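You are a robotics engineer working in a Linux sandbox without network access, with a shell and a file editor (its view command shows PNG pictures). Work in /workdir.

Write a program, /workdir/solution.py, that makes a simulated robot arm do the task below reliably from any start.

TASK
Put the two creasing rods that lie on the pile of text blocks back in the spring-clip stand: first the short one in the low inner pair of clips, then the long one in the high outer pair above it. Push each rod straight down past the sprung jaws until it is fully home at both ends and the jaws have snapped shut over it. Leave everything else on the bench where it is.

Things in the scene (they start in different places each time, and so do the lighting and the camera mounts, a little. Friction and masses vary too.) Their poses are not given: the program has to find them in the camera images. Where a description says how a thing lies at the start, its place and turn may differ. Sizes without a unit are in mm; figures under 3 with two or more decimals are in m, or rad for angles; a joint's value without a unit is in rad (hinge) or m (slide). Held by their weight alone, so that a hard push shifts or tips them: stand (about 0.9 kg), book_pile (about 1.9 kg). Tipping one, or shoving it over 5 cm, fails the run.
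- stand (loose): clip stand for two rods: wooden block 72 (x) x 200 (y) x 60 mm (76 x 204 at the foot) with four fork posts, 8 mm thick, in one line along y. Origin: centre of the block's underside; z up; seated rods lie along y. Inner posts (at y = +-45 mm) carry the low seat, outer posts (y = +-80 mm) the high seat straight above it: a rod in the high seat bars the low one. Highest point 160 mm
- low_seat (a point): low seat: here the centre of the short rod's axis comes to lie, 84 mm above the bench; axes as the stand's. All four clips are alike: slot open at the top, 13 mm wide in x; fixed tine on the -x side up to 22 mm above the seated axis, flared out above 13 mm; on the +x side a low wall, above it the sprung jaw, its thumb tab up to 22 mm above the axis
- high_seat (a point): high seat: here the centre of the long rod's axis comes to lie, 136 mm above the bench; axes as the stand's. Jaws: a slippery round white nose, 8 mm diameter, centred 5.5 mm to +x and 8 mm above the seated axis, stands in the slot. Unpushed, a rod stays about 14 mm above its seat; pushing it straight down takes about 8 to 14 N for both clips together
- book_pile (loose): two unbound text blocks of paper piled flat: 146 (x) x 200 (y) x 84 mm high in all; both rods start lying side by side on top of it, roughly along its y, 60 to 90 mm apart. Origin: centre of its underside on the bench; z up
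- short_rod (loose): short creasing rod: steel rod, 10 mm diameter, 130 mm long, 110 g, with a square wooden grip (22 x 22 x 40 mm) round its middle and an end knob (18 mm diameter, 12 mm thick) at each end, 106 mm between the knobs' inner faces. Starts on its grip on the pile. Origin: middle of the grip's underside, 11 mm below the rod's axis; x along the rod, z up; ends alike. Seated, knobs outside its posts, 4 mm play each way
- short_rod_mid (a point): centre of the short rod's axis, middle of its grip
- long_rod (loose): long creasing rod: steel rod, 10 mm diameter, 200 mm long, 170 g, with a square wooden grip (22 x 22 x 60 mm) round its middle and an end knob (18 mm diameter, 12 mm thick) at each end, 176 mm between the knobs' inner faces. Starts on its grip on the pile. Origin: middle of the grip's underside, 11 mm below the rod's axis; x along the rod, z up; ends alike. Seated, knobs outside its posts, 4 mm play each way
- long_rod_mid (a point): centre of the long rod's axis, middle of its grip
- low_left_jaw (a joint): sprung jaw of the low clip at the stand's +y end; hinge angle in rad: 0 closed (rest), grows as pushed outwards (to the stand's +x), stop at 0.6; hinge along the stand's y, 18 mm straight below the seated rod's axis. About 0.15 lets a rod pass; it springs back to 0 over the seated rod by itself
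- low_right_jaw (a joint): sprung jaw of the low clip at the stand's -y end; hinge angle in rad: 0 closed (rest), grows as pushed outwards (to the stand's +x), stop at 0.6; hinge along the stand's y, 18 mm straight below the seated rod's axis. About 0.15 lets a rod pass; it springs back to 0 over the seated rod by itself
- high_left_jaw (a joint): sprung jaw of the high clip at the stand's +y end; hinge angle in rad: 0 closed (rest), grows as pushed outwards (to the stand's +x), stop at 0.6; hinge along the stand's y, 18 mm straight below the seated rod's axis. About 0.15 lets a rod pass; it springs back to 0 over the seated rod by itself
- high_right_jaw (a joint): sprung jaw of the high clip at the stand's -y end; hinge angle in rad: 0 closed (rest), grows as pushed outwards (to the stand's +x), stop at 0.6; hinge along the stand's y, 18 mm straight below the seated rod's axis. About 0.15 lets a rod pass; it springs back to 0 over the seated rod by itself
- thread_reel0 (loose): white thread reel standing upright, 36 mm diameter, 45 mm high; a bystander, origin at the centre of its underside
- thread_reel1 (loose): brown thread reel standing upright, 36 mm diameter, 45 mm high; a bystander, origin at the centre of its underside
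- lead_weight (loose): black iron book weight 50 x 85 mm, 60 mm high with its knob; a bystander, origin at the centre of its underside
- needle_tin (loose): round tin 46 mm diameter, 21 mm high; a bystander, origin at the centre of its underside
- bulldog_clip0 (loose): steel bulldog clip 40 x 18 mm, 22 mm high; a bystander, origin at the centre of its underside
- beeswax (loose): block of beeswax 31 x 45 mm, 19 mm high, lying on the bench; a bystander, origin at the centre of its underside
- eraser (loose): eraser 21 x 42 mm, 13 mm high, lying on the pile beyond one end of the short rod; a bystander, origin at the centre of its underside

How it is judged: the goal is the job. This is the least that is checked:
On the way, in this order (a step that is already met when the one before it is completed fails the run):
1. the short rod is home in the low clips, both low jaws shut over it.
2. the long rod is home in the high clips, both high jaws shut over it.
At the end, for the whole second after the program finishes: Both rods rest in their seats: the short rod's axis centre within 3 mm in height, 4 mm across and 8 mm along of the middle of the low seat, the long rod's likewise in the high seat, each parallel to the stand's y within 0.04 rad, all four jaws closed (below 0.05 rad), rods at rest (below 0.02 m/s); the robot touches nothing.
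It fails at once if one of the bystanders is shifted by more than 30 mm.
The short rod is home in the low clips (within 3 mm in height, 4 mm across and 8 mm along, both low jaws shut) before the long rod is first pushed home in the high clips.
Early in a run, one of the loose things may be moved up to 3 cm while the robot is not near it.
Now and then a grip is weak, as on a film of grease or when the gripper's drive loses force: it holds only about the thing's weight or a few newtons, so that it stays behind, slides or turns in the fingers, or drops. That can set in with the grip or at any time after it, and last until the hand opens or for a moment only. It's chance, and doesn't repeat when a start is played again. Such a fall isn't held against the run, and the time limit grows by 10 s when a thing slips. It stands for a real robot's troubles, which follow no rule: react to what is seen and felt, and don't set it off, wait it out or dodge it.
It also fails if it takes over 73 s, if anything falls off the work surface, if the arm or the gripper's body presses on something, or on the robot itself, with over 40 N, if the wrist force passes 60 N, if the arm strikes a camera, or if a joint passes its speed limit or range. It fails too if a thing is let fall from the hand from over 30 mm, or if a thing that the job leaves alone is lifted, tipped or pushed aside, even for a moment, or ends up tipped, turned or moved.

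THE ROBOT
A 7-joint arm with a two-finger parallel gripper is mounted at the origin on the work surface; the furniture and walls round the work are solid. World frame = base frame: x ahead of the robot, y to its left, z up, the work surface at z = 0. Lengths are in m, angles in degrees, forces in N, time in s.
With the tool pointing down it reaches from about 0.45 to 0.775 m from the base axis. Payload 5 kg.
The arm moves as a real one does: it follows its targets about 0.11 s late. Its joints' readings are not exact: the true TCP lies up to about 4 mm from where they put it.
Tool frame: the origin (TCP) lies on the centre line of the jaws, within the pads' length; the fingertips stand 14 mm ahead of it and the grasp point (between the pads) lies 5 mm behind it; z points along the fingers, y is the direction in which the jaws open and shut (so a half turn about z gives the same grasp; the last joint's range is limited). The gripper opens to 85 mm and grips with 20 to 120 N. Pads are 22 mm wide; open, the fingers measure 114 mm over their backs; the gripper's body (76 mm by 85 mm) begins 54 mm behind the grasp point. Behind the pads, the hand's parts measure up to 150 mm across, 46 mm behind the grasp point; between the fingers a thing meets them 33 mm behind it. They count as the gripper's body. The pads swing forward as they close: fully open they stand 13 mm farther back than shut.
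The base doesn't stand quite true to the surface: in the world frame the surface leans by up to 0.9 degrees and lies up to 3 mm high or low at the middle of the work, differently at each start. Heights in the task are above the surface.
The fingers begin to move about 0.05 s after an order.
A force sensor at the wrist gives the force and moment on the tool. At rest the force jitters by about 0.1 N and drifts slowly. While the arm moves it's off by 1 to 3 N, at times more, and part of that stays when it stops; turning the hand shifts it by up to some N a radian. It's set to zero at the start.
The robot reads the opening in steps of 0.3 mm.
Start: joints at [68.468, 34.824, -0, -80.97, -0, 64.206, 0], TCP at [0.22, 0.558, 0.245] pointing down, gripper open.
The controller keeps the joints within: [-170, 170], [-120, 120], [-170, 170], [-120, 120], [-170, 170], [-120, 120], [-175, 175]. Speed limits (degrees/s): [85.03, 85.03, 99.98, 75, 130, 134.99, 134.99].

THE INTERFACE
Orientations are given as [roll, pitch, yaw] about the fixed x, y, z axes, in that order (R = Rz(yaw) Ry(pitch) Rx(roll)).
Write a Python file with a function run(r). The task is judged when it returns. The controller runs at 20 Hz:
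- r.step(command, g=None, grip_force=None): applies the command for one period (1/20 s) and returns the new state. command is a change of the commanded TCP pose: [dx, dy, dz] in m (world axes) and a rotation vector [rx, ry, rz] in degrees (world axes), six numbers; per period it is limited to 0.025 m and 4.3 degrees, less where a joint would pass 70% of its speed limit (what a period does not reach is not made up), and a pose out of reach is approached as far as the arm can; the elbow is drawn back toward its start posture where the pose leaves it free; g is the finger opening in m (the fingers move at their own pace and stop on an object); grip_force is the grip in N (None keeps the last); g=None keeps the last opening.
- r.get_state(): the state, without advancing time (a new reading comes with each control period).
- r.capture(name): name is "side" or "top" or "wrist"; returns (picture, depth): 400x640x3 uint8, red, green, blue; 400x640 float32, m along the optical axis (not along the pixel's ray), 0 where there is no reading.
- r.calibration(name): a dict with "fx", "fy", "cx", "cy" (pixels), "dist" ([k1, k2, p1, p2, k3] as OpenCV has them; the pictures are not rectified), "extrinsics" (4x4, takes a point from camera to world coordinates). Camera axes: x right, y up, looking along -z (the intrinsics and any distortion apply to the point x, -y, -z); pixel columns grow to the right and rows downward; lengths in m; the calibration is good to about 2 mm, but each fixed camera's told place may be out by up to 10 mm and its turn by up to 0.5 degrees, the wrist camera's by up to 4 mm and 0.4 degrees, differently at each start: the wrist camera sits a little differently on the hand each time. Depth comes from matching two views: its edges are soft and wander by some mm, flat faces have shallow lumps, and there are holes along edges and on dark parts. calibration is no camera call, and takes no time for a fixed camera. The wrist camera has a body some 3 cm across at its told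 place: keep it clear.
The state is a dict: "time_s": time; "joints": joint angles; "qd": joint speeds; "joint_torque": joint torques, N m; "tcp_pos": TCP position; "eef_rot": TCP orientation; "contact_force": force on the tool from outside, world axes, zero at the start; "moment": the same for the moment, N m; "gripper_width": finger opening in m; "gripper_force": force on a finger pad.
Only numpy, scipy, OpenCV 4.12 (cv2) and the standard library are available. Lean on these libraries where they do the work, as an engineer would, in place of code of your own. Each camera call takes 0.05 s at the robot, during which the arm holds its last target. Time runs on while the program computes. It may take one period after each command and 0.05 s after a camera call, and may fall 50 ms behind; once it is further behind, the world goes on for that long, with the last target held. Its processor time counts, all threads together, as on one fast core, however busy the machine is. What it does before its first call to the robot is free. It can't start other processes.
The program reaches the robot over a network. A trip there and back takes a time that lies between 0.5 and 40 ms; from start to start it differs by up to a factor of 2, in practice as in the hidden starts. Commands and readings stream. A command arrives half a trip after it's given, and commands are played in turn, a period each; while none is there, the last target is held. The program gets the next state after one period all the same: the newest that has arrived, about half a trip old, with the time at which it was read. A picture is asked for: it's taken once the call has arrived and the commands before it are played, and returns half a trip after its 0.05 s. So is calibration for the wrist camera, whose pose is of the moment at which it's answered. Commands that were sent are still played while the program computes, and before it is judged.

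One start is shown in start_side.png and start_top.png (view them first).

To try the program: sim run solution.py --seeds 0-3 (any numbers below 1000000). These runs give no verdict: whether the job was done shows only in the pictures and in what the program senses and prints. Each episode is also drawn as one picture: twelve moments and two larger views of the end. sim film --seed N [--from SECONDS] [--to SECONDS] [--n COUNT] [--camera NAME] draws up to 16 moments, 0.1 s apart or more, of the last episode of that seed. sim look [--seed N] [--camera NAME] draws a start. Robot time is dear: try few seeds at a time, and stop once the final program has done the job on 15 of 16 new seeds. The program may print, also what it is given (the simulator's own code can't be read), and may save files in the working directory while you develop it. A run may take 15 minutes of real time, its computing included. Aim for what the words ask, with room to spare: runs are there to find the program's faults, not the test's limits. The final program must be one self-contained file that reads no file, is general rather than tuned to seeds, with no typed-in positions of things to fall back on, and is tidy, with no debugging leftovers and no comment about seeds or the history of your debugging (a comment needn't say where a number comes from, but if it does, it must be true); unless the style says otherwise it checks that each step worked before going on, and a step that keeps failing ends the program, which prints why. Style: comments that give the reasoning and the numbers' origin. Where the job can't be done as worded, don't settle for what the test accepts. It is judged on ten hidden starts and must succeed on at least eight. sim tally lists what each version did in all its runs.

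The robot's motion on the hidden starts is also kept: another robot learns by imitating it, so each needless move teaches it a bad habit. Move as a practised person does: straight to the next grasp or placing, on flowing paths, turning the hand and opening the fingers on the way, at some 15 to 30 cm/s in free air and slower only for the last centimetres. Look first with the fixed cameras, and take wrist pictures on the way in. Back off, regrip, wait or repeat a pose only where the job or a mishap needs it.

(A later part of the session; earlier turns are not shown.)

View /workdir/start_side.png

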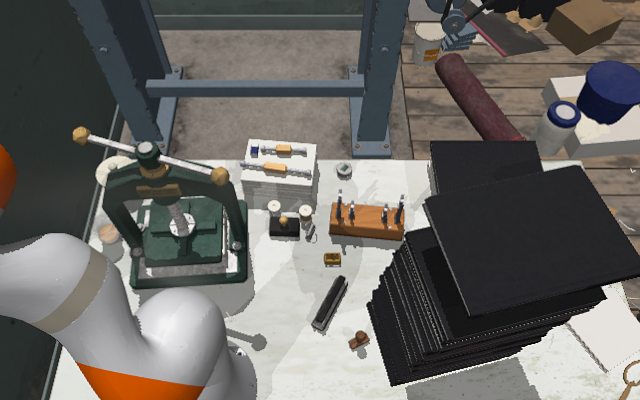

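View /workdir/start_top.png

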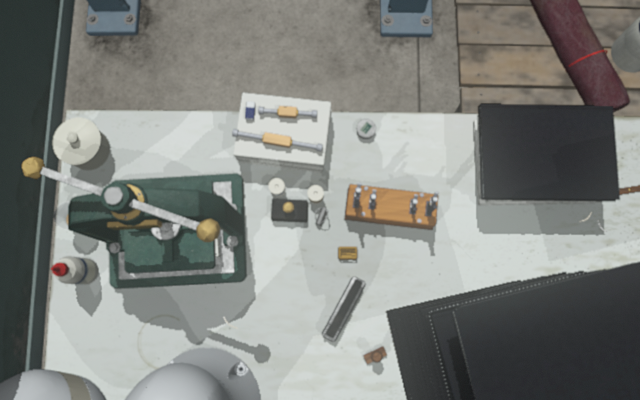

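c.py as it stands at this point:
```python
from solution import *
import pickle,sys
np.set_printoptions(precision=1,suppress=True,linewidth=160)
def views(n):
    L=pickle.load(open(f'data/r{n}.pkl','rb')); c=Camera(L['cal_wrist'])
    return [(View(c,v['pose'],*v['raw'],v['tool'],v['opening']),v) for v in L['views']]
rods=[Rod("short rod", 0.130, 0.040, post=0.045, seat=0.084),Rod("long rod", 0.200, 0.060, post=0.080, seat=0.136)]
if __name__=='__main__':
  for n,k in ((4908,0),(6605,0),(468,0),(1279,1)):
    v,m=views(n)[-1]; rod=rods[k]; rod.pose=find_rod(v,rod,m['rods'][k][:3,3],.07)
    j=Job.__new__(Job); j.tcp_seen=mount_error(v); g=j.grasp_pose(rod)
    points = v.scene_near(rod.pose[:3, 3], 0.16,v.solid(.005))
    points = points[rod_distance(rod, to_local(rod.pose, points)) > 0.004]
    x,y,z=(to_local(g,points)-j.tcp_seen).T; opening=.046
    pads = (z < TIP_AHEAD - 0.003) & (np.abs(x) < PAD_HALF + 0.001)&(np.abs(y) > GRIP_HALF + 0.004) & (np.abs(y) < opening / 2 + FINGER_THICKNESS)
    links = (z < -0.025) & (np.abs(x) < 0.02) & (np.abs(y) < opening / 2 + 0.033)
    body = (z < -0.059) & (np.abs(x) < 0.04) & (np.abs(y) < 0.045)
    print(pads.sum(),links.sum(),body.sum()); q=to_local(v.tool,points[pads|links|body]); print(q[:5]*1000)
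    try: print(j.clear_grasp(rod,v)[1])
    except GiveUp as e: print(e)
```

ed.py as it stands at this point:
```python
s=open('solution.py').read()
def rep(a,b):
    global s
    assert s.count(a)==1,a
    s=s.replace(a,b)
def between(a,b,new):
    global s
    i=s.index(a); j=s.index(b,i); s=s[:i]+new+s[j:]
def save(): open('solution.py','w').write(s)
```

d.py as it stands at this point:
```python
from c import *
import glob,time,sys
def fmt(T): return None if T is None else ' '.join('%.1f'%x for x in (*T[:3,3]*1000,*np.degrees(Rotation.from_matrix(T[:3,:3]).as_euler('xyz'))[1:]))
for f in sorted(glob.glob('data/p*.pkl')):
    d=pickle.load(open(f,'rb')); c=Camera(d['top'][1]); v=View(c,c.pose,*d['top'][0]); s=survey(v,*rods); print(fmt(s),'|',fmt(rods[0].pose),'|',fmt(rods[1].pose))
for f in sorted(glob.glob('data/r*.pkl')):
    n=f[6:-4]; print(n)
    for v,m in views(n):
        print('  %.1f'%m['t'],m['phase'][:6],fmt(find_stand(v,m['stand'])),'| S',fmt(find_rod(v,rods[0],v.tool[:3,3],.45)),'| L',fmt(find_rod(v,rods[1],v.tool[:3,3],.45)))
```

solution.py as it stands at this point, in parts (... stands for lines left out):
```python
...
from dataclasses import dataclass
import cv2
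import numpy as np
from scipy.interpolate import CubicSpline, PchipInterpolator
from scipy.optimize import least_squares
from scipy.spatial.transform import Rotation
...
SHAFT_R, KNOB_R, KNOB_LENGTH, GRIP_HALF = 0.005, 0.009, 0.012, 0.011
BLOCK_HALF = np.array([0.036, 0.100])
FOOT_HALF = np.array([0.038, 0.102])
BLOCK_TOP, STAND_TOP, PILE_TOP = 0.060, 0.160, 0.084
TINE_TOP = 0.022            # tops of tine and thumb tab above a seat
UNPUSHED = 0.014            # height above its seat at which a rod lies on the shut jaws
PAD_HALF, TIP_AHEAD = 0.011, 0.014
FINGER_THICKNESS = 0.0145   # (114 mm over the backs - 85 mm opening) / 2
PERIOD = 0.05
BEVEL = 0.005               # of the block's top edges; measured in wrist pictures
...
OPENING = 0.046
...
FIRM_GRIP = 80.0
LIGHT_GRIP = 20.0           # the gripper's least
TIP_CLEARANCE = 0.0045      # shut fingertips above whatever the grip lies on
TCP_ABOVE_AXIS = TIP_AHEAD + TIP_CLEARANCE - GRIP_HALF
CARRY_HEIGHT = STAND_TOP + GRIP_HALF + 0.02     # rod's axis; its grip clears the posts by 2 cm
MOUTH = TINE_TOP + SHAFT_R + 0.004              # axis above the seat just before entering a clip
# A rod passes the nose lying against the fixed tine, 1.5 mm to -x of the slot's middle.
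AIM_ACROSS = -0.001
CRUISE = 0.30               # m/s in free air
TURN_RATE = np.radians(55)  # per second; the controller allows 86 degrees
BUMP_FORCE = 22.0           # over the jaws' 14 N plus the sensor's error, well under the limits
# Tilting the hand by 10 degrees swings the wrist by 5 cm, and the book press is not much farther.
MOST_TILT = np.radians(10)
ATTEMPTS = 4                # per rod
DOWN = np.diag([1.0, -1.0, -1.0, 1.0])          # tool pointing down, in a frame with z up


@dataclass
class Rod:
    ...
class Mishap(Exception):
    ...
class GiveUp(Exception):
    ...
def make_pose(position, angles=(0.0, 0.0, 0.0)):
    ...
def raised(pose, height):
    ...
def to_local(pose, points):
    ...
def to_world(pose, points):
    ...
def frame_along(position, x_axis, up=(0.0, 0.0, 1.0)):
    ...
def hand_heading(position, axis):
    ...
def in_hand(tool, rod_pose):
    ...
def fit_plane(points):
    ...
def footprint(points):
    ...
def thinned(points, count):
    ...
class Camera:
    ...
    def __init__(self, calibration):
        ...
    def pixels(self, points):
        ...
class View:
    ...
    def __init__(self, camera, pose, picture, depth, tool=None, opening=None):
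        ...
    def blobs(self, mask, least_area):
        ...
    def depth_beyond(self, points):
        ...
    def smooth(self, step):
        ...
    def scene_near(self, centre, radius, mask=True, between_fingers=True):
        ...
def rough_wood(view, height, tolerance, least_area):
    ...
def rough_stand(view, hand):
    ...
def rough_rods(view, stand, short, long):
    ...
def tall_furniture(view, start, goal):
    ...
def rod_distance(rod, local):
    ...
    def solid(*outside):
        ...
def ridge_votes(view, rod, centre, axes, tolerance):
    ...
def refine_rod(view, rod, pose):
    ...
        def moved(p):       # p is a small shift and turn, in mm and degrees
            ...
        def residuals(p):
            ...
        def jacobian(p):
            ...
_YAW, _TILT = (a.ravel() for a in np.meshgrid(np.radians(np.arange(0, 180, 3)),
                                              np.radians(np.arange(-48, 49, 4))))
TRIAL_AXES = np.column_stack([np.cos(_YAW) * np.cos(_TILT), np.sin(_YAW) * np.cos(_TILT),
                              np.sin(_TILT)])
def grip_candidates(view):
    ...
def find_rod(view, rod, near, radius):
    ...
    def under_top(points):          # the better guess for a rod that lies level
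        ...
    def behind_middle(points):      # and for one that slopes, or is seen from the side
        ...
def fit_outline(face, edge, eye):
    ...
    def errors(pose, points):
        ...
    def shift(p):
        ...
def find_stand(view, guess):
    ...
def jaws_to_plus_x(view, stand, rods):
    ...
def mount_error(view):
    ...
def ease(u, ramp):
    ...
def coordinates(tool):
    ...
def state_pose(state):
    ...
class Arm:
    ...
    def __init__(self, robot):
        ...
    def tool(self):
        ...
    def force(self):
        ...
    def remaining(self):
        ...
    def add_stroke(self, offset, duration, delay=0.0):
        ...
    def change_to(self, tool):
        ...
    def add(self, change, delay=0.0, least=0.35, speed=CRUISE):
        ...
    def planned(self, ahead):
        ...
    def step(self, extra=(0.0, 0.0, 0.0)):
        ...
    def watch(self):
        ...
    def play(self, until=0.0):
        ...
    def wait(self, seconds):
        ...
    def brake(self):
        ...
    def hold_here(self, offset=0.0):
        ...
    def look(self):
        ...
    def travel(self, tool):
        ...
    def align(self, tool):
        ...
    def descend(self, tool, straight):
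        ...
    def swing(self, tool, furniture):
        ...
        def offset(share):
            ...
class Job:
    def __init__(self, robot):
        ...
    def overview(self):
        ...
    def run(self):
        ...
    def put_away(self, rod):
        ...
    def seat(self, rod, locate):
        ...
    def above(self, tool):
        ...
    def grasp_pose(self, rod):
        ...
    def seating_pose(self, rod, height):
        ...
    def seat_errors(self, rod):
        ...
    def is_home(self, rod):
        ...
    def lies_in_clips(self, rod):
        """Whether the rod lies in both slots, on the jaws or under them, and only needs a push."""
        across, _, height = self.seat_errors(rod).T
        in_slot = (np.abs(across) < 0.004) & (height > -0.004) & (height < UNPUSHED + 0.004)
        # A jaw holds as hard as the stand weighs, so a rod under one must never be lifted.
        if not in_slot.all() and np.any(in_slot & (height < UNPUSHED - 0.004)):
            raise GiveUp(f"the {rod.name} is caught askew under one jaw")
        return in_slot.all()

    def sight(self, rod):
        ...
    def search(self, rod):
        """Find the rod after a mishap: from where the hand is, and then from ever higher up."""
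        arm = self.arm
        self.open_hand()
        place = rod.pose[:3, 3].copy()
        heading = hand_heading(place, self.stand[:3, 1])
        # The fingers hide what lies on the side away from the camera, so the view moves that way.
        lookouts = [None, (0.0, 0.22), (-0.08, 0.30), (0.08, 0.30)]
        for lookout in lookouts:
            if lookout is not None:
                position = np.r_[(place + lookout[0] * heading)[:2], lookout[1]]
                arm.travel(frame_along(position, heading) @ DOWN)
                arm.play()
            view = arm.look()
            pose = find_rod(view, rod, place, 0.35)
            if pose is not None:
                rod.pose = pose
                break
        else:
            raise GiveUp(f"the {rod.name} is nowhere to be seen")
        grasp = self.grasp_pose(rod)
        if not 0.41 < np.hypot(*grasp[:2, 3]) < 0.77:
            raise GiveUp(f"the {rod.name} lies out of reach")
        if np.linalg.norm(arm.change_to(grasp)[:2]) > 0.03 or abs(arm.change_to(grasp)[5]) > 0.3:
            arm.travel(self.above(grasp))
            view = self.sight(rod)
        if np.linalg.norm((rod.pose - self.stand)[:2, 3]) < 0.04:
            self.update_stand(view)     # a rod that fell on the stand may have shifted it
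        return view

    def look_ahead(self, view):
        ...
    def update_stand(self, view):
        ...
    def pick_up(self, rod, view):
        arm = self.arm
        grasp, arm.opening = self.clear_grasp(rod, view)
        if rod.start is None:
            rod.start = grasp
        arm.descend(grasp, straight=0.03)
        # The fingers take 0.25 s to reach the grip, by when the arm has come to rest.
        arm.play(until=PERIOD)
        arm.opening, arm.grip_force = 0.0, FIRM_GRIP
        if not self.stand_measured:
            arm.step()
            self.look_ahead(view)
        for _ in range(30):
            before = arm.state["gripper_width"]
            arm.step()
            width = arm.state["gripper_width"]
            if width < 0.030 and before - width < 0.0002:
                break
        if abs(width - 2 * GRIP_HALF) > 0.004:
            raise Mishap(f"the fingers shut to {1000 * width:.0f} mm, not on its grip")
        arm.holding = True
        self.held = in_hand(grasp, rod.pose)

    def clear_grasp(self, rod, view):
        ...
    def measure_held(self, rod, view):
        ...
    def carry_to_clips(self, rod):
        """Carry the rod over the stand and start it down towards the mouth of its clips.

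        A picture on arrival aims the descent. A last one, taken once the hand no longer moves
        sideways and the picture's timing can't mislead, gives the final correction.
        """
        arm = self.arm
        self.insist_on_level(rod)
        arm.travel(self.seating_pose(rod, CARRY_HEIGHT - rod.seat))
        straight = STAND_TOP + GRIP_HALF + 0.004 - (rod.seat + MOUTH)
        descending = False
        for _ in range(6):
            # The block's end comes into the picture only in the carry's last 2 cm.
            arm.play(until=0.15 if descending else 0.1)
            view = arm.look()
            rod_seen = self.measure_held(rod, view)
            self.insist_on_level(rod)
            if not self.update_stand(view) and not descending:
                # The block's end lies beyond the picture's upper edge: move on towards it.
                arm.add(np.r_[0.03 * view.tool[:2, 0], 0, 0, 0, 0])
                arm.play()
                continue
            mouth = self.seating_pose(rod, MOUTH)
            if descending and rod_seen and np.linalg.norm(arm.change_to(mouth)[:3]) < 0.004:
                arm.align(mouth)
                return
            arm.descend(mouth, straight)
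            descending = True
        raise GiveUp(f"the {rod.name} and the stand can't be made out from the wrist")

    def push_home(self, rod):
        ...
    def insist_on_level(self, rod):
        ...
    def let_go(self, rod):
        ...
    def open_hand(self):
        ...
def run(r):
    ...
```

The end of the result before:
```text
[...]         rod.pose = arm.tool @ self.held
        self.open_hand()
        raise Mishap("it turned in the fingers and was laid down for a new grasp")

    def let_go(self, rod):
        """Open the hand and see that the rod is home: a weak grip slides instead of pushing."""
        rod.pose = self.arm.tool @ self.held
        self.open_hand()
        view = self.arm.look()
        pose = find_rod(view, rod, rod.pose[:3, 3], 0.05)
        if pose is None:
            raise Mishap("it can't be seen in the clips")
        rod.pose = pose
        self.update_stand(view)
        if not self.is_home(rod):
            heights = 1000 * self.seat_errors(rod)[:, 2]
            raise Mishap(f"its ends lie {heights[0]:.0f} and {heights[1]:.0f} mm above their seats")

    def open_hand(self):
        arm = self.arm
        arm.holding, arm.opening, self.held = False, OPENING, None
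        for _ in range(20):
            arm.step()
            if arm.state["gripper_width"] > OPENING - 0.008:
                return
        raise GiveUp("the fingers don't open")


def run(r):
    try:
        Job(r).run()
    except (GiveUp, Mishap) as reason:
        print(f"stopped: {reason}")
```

```bash
cd /workdir; python3 - <<'E'
from c import *
import glob
o=[]
for f in sorted(glob.glob('data/r*.pkl')):
    v,m=views(f[6:-4])[1]; k=v.valid&(abs(v.points[...,2])<.008)&(v.hsv[...,2]>50); o.append(np.percentile(v.hsv[...,1][k],95))
print(o)
from ed import *
rep('''        arm.holding = True
''','''        if arm.state["gripper_force"] < LIGHT_GRIP:
            raise Mishap(f"the fingers grip with only {arm.state['gripper_force']:.0f} N")
        arm.holding = True
''')
rep("# A jaw holds as hard as the stand weighs, so a rod under one must never be lifted.","# The jaws hold hard enough to lift the stand, so a rod under one must never be lifted.")
rep("# The block's end comes into the picture only in the carry's last 2 cm.","# Coming camera first, the block's end enters the picture only in the last 2 cm.")
rep("# Tilting the hand by 10 degrees swings the wrist by 5 cm, and the book press is not much farther.","# Tilting the hand by 10 degrees swings the wrist by 5 cm; much more can bring the arm to the press.")
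rep("        # The fingers hide what lies on the side away from the camera, so the view moves that way.\n","        # (shift towards the camera's side, height). The fingers hide what lies on the other\n        # side, so that is tried first.\n")
save()
E
awk 'length>100{print FNR": "length}' solution.py; sed -n 310,705p solution.py
```

```text
[np.float64(15.0), np.float64(10.0), np.float64(10.0), np.float64(12.0), np.float64(15.0), np.float64(12.0), np.float64(14.0), np.float64(12.0), np.float64(11.0), np.float64(12.0), np.float64(10.0), np.float64(13.0), np.float64(17.0)]
546: 101
642: 102
710: 102
903: 102
    wrong = (beyond > tolerance) | ((beyond < -tolerance) & (beyond > -0.008))
    return (np.abs(beyond) <= tolerance).mean(axis=1), wrong.mean(axis=1)


def refine_rod(view, rod, pose):
    """Fit the rod's shape to the depth points on its upper half."""
    near = view.scene_near(pose[:3, 3], rod.length / 2 + 0.015)
    local = to_local(pose, near)
    near = near[np.hypot(local[:, 1], local[:, 2]) < 0.025]
    for gate in (0.007, 0.003, 0.0025):
        local = to_local(pose, near)
        local = thinned(local[(local[:, 2] > -0.001) & (rod_distance(rod, local) < gate)], 500)
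        if len(local) < 60:
            return None

        def moved(p):       # p is a small shift and turn, in mm and degrees
            return local - p[:3] / 1000 - np.cross(np.radians(p[3:]), local)

        # The faint pull towards no change settles the roll where only round parts are seen.
        def residuals(p):
            return np.r_[1000 * rod_distance(rod, moved(p)), 0.02 * p]

        def jacobian(p):
            probes = moved(p) + 1e-5 * np.eye(4, 3)[:, None]
            distance = rod_distance(rod, probes.reshape(-1, 3)).reshape(4, -1)
            normal = (distance[:3] - distance[3]).T / 1e-5
            return np.vstack([-np.hstack([normal, np.radians(1000 * np.cross(local, normal))]),
                              0.02 * np.eye(6)])

        p = least_squares(residuals, np.zeros(6), jacobian, loss="soft_l1", f_scale=0.5,
                          ftol=2e-3, max_nfev=7).x
        pose = pose @ make_pose(p[:3] / 1000, np.radians(p[3:]))
    return pose


_YAW, _TILT = (a.ravel() for a in np.meshgrid(np.radians(np.arange(0, 180, 3)),
                                              np.radians(np.arange(-48, 49, 4))))
TRIAL_AXES = np.column_stack([np.cos(_YAW) * np.cos(_TILT), np.sin(_YAW) * np.cos(_TILT),
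                              np.sin(_TILT)])


def grip_candidates(view):
    """World points of each patch of wood that could be a grip."""
    mask = (view.wood & view.smooth(0.005)).astype(np.uint8)
    for points in view.blobs(cv2.morphologyEx(mask, cv2.MORPH_OPEN, np.ones((5, 5))), 150):
        if footprint(thinned(points, 500))[2] > 0.075:
            # Longer than a grip, so the stand's block; a fallen rod's grip may rise from it.
            points = points[points[:, 2] > np.median(points[:, 2]) + 0.012]
        if len(points) > 100:
            yield thinned(points, 1000)


def find_rod(view, rod, near, radius):
    """Pose of the rod in a wrist picture, lying or held, within `radius` of a place; or None."""
    def under_top(points):          # the better guess for a rod that lies level
        top = points[points[:, 2] > np.median(points[:, 2]) - 0.003]
        return np.r_[footprint(top)[0], np.median(top[:, 2]) - GRIP_HALF]

    def behind_middle(points):      # and for one that slopes, or is seen from the side
        sight = points.mean(axis=0) - view.pose[:3, 3]
        return points.mean(axis=0) + 0.9 * GRIP_HALF * sight / np.linalg.norm(sight)

    grips = [p for p in grip_candidates(view) if np.linalg.norm(p.mean(axis=0) - near) < radius]
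    for guess_centre in (under_top, behind_middle):
        trials = []
        for centre in map(guess_centre, grips):
            right, wrong = ridge_votes(view, rod, centre, TRIAL_AXES, 0.003)
            best = np.argmax(right - wrong)
            trials.append((right[best] - wrong[best], centre, TRIAL_AXES[best]))
        for _, centre, axis in sorted(trials, key=lambda t: -t[0])[:2]:
            pose = refine_rod(view, rod, frame_along(centre, axis))
            if pose is None:
                continue
            right, wrong = ridge_votes(view, rod, pose[:3, 3], pose[None, :3, 0], 0.0025)
            # The other rod fails this: its grip and knobs are elsewhere on a third of the line.
            if right[0] > 0.4 and wrong[0] < 0.2 * right[0]:
                return frame_along(pose[:3, 3], pose[:3, 0])
    return None


def fit_outline(face, edge, eye):
    """Slide and turn the block's top face, in its own plane, onto outline points seen from `eye`.

    Returns the face and which end (y = +1 or -1) was seen, or None unless both long sides and an
    end are borne out.
    """
    def errors(pose, points):
        """Distances (mm) outside the long sides and the ends. Depending on where the camera is,
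        the outline is made by the bevel's lower edge or by the foot."""
        xy, camera = to_local(pose, points)[:, :2], to_local(pose, eye)
        outward = np.sign(xy) * camera[:2]
        outline = [outward + (half - outward) * camera[2] / (camera[2] + below)
                   for half, below in ((BLOCK_HALF, BEVEL), (FOOT_HALF, BLOCK_TOP))]
        return 1000 * (np.abs(xy) - np.maximum(*outline))

    def shift(p):
        return make_pose((p[0] / 1000, p[1] / 1000, 0), (0, 0, np.radians(p[2])))

    # The fourth unknown is how far the colour threshold puts the outline in or out all round.
    for gate in (6.0, 2.0):
        points = thinned(edge[np.abs(errors(face, edge).max(axis=1)) < gate], 400)
        if len(points) < 150:
            return None
        fit = least_squares(
            lambda p: np.r_[errors(face @ shift(p), points).max(axis=1) - p[3], 0.01 * p],
            np.zeros(4), loss="soft_l1", f_scale=0.7, ftol=1e-3, max_nfev=8)
        face = face @ shift(fit.x)
    on_end = errors(face, points)[:, 0] < -4.0
    x, y, _ = to_local(face, points).T
    end = 1 if np.sign(y[on_end]).sum() > 0 else -1
    support = [on_end & (end * y > 0), ~on_end & (x > 0), ~on_end & (x < 0)]
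    return (face, end) if np.sum(support, axis=1).min() > 12 else None


def find_stand(view, guess):
    """Pose of the stand in a wrist picture, or None if too little of it shows.

    Height and lean come from the depth of the block's top, place and turn from its outline in
    the colour picture, which is sharper than the depth's.
    """
    local = cv2.transform(view.points, np.linalg.inv(guess)[:3])
    on_top = view.wood & view.valid & (cv2.inRange(local, (-0.1, -0.17, BLOCK_TOP - 0.014),
                                                   (0.1, 0.17, BLOCK_TOP + 0.014)) > 0)
    # The book weight's brass knob has this colour and height too, but is small.
    patches = [p for p in view.blobs(on_top, 600) if footprint(thinned(p, 500))[2] > 0.04]
    if not patches:
        return None
    top = thinned(np.vstack(patches), 3000)
    origin, normal = fit_plane(top)
    top = top[np.abs((top - origin) @ normal) < 0.003]

    # Outline pixels, where the wood's colour is half gone, unless something in front makes them.
    height = local[..., 2] - to_local(guess, origin)[2]
    blocked = cv2.dilate((view.valid & (height > 0.012)).astype(np.uint8), np.ones((9, 9)))
    saturation = view.hsv[..., 1]
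    wood = view.wood & (saturation > 0.55 * np.median(saturation[on_top]))
    outline = cv2.morphologyEx(wood.astype(np.uint8), cv2.MORPH_GRADIENT,
                               cv2.getStructuringElement(cv2.MORPH_CROSS, (3, 3)))
    rays = view.camera.rays[(outline > 0) & (blocked == 0)] @ view.pose[:3, :3].T
    eye = view.pose[:3, 3]
    edge = eye + rays * ((origin - eye) @ normal / (rays @ normal))[:, None]

    # Start from the least rectangle, measured off from the end that the fingers don't hide;
    # failing that, from the guess.
    centre, axis, _, _ = footprint(top)
    if abs(axis @ guess[:3, 1]) < 0.7:
        axis = np.cross(axis, (0, 0, 1))
    axis = axis * np.sign(axis @ view.tool[:3, 0])
    centre = np.r_[centre, origin[2]]
    centre += axis * (((top - centre) @ axis).max() - BLOCK_HALF[1])
    for centre, y_axis in ((centre, axis * np.sign(axis @ guess[:3, 1])),
                           (guess[:3, 3], guess[:3, 1])):
        centre = centre - normal * ((centre - origin) @ normal)
        fit = fit_outline(frame_along(centre, np.cross(y_axis, normal), normal), edge, eye)
        if fit is None:
            continue
        # A post's edge can pass for the block's end. Only with the true one does the depth drop
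        # away just past it, and nowhere within the face.
        face, end = fit
        probes = np.array([[(x, y, 0.0) for x in np.linspace(-0.028, 0.028, 12)]
                           for y in (end * (BLOCK_HALF[1] + 0.004), *np.linspace(-0.09, 0.09, 19))])
        drop = view.depth_beyond(to_world(face, probes)) > 0.015
        if drop[0].sum() >= 4 and drop[1:].sum() < 4:
            return face @ make_pose((0, 0, -BLOCK_TOP))
    return None


def jaws_to_plus_x(view, stand, rods):
    """The block is symmetric: turn its frame so that the thumb tabs, which reach farther out
    than the tines' 15 mm, lie on the +x side."""
    x, y, z = to_local(stand, view.scene_near(stand[:3, 3], 0.2)).T
    tabs = np.zeros(len(x), bool)
    for rod in rods:
        tabs |= (np.abs(np.abs(y) - rod.post) < 0.005) & (np.abs(z - rod.seat - TINE_TOP) < 0.006)
    tabs &= (np.abs(x) > 0.018) & (np.abs(x) < 0.032)
    return stand if np.sign(x[tabs]).sum() >= 0 else stand @ make_pose((0, 0, 0), (0, 0, np.pi))


def mount_error(view):
    """Where the wrist camera sees the TCP, in the tool frame: its mount's error, from the pads."""
    points = to_local(view.tool, view.points[view.valid & (view.depth < 0.18)].astype(float))
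    x, y, z = points.T
    pads = (np.abs(x) < 0.02) & (np.abs(z) < 0.02) & (np.abs(np.abs(y) - view.opening / 2) < 0.015)
    corners = []
    for side in (1, -1):
        pad = points[pads & (side * y > 0)] * (1, side, 1)
        if len(pad) < 200:
            return np.zeros(3)
        corners.append((np.percentile(pad[:, 0], 90), np.percentile(pad[:, 1], 5),
                        np.percentile(pad[:, 2], 97)))
    left, right = np.array(corners)
    # The pads swing on a circle, so they fall back with about the square of the opening.
    tip = TIP_AHEAD - 0.013 * (view.opening / 0.085) ** 2
    error = [(left[0] + right[0]) / 2 - PAD_HALF, (left[1] - right[1]) / 2,
             (left[2] + right[2]) / 2 - tip]
    return np.clip(error, -0.005, 0.005)


# ======================================== Moving ========================================

def ease(u, ramp):
    """Share of a stroke done at the share u of its time: cosine ramps round a steady speed."""
    u = min(max(u, 0.0), 1.0)
    if u > 0.5:
        return 1 - ease(1 - u, ramp)
    done = u / 2 - ramp / (2 * np.pi) * np.sin(np.pi * u / ramp) if u < ramp else u - ramp / 2
    return done / (1 - ramp)


def coordinates(tool):
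    """Tool pose as position, roll, pitch and yaw, with no roll or pitch for pointing down."""
    return np.r_[tool[:3, 3], Rotation.from_matrix((tool @ DOWN)[:3, :3]).as_euler("xyz")]


def state_pose(state):
    return make_pose(state["tcp_pos"], np.radians(state["eef_rot"]))


class Arm:
    """Moves the hand as a sum of smooth strokes that overlap in time.

    A lift, a traverse and a descent then run into each other, and a correction after a picture
    is one more stroke laid over those under way, so the hand needn't stop for it.
    """

    def __init__(self, robot):
        self.robot = robot
        self.state = robot.get_state()
        self.history = [self.state]
        self.camera = Camera(robot.calibration("wrist"))
        self.mount = np.linalg.inv(state_pose(self.state)) @ self.camera.pose
        self.tcp_seen, self.mount_measured = np.zeros(3), False
        self.command = coordinates(state_pose(self.state))
        self.goal = self.command.copy()         # where the planned strokes will end
        self.last_shift = np.zeros(3)
        self.strokes = []                       # (start, duration, ramp, offset as a function)
        self.clock = 0.0                        # counts commands, so pictures skip no part of a path
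        self.opening, self.grip_force = None, FIRM_GRIP
        self.holding = False

    @property
    def tool(self):
        return state_pose(self.state)

    @property
    def force(self):
        return np.asarray(self.state["contact_force"], float)

    def remaining(self):
        return max([start + duration - self.clock for start, duration, _, _ in self.strokes] + [0])

    def add_stroke(self, offset, duration, delay=0.0):
        ramp = min(0.5, 0.45 / duration)
        self.strokes.append((self.clock + delay, duration, ramp, offset))
        self.goal = self.goal + offset(1.0)

    def change_to(self, tool):
        """Change of coordinates from the plan's end to a pose."""
        change = coordinates(tool) - self.goal
        change[5] = (change[5] + np.pi) % (2 * np.pi) - np.pi
        return change

    def add(self, change, delay=0.0, least=0.35, speed=CRUISE):
        """Plan a straight stroke; returns the time from now to its end."""
        steady = max(np.linalg.norm(change[:3]) / speed, np.linalg.norm(change[3:]) / TURN_RATE)
        duration = max(least, steady + min(steady, 0.45))
        self.add_stroke(lambda share: share * change, duration, delay)
        return delay + duration

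    def planned(self, ahead):
        """The coordinates that the plan calls for `ahead` seconds from now."""
        target = self.goal.copy()
        for start, duration, ramp, offset in self.strokes:
            target += offset(ease((self.clock + ahead - start) / duration, ramp)) - offset(1.0)
        return target

    def step(self, extra=(0.0, 0.0, 0.0)):
        """One period of the planned strokes, with an extra shift for feeling the way."""
        self.goal[:3] += extra
        target = self.planned(PERIOD)
        turn = (Rotation.from_euler("xyz", target[3:])
                * Rotation.from_euler("xyz", self.command[3:]).inv())
        self.last_shift = target[:3] - self.command[:3]
        self.state = self.robot.step(np.r_[self.last_shift, turn.as_rotvec(degrees=True)],
                                     g=self.opening, grip_force=self.grip_force)
        self.history.append(self.state)
        self.command = target
        self.clock += PERIOD
        self.strokes = [s for s in self.strokes if s[0] + s[1] > self.clock + 1e-6]

    def watch(self):
        """Stop if the grip is lost or the hand runs into something."""
        if self.holding and self.state["gripper_width"] < 2 * GRIP_HALF - 0.005:
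            self.holding = False
            self.brake()
            raise Mishap("it slipped out of the fingers")
        if np.linalg.norm(self.force) > BUMP_FORCE:
            self.hold_here(0.002 * self.force / np.linalg.norm(self.force))
            self.wait(0.2)
            raise Mishap("the hand met something in its way")

    def play(self, until=0.0):
        """Follow the plan until `until` seconds of it are left."""
        while self.remaining() > until + 1e-6:
            self.step()
            self.watch()

    def wait(self, seconds):
        for _ in range(round(seconds / PERIOD)):
            self.step()

    def brake(self):
        self.strokes, self.goal, shift = [], self.command.copy(), self.last_shift
        for share in (0.75, 0.5, 0.25, 0.0):
            self.step(share * shift)

    def hold_here(self, offset=0.0):
        """Take the command back to the arm, which lags it, so that a contact isn't pressed on:
        against a hard stop the force was measured to grow by about 30 N a millimetre."""
        self.strokes, self.goal = [], self.command.copy()
        self.step(np.clip(self.tool[:3, 3] + offset - self.command[:3], -0.012, 0.012))

    def look(self):
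        """A wrist picture, with the hand's pose at the moment it was taken."""
        picture, depth = self.robot.capture("wrist")
        self.state = self.robot.get_state()
        self.history = self.history[-6:] + [self.state]
        # Measured: a picture is 0.050 to 0.058 s older than the state that follows it.
        times, first = np.unique([s["time_s"] for s in self.history], return_index=True)
        track = np.unwrap([coordinates(state_pose(self.history[i])) for i in first], axis=0)
        place = CubicSpline(times, track)(self.state["time_s"] - 0.054)
        tool = make_pose(place[:3], place[3:]) @ DOWN
        view = View(self.camera, tool @ self.mount, picture, depth, tool, self.state["gripper_width"])
        if not self.mount_measured:
            self.tcp_seen, self.mount_measured = mount_error(view), True
        view.tcp_seen = self.tcp_seen
        return view

    def travel(self, tool):
        """Plan a move to a pose above the work: up, with the traverse setting in on the way."""
        change = self.change_to(tool)
        delay = 0.0
        if change[2] > 0.02:
            # In the lift's last 0.33 s the hand is within 5 cm of full height, and the traverse
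            # covers less than 3 cm.
            delay = self.add(change * (0, 0, 1, 0, 0, 0)) - 0.33
            change[2] = 0.0
        self.add(change, delay)

    def align(self, tool):
        """Plan the sideways shift and the turn to a pose, leaving the height alone."""
        self.add(self.change_to(tool) * (1, 1, 0, 1, 1, 1), least=0.25, speed=0.2)

    def descend(self, tool, straight):
        """Plan a descent to a pose whose last `straight` metres are true to 2 mm and a degree."""
        self.align(tool)
        aligned = next(t for t in np.arange(0, self.remaining() + 2 * PERIOD, PERIOD) if np.all(
            np.abs(self.planned(t) - self.goal) < (0.002, 0.002, np.inf, 0.017, 0.017, 0.017)))
        drop = self.goal[2] - tool[2, 3]
        duration = max(0.4, 2 * abs(drop) / 0.2)        # 0.2 m/s half-way, dying away to the end
        free = next(u for u in np.linspace(0, 1, 21) if drop * (1 - ease(u, 0.5)) <= straight)
        self.add(np.array([0, 0, -drop, 0, 0, 0]), max(0.0, aligned - free * duration), duration)

    def swing(self, tool, furniture):
        """Plan the first move: an arc about the base that passes outside tall furniture."""
        start, change = self.goal.copy(), self.change_to(tool)
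        ends = [start[:3], tool[:3, 3]]
        knots = [(np.arctan2(p[1], p[0]), np.hypot(p[0], p[1]), p[2]) for p in ends]
        first, last = knots[0][0], knots[1][0]
        if furniture is not None:
            azimuth, radius, top = furniture
            # The wrist is about 8 cm in radius and rides 0.285 m above the TCP: this keeps it
            # 7 cm outside the furniture, and the forearm well above it.
            knots.insert(1, (np.clip(azimuth, last + 0.2, first - 0.2),
                             np.clip(radius + 0.15, 0.6, 0.72), max(top - 0.17, start[2])))
        knots = np.array(knots)
        curve = PchipInterpolator((knots[:, 0] - first) / (last - first), knots)

        def offset(share):
            azimuth, radius, z = curve(share)
            position = np.array([radius * np.cos(azimuth), radius * np.sin(azimuth), z])
            return np.r_[position - start[:3], share * change[3:]]

        path = np.array([offset(share)[:3] for share in np.linspace(0, 1, 20)])
        length = np.linalg.norm(np.diff(path, axis=0), axis=1).sum()
        self.add_stroke(offset, max(length / CRUISE, abs(change[5]) / TURN_RATE) + 0.45)


# ======================================== The job ========================================

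class Job:
    def __init__(self, robot):
        self.rods = [Rod("short rod", 0.130, 0.040, post=0.045, seat=0.084),
                     Rod("long rod", 0.200, 0.060, post=0.080, seat=0.136)]
        self.arm = Arm(robot)
        self.robot = robot
```

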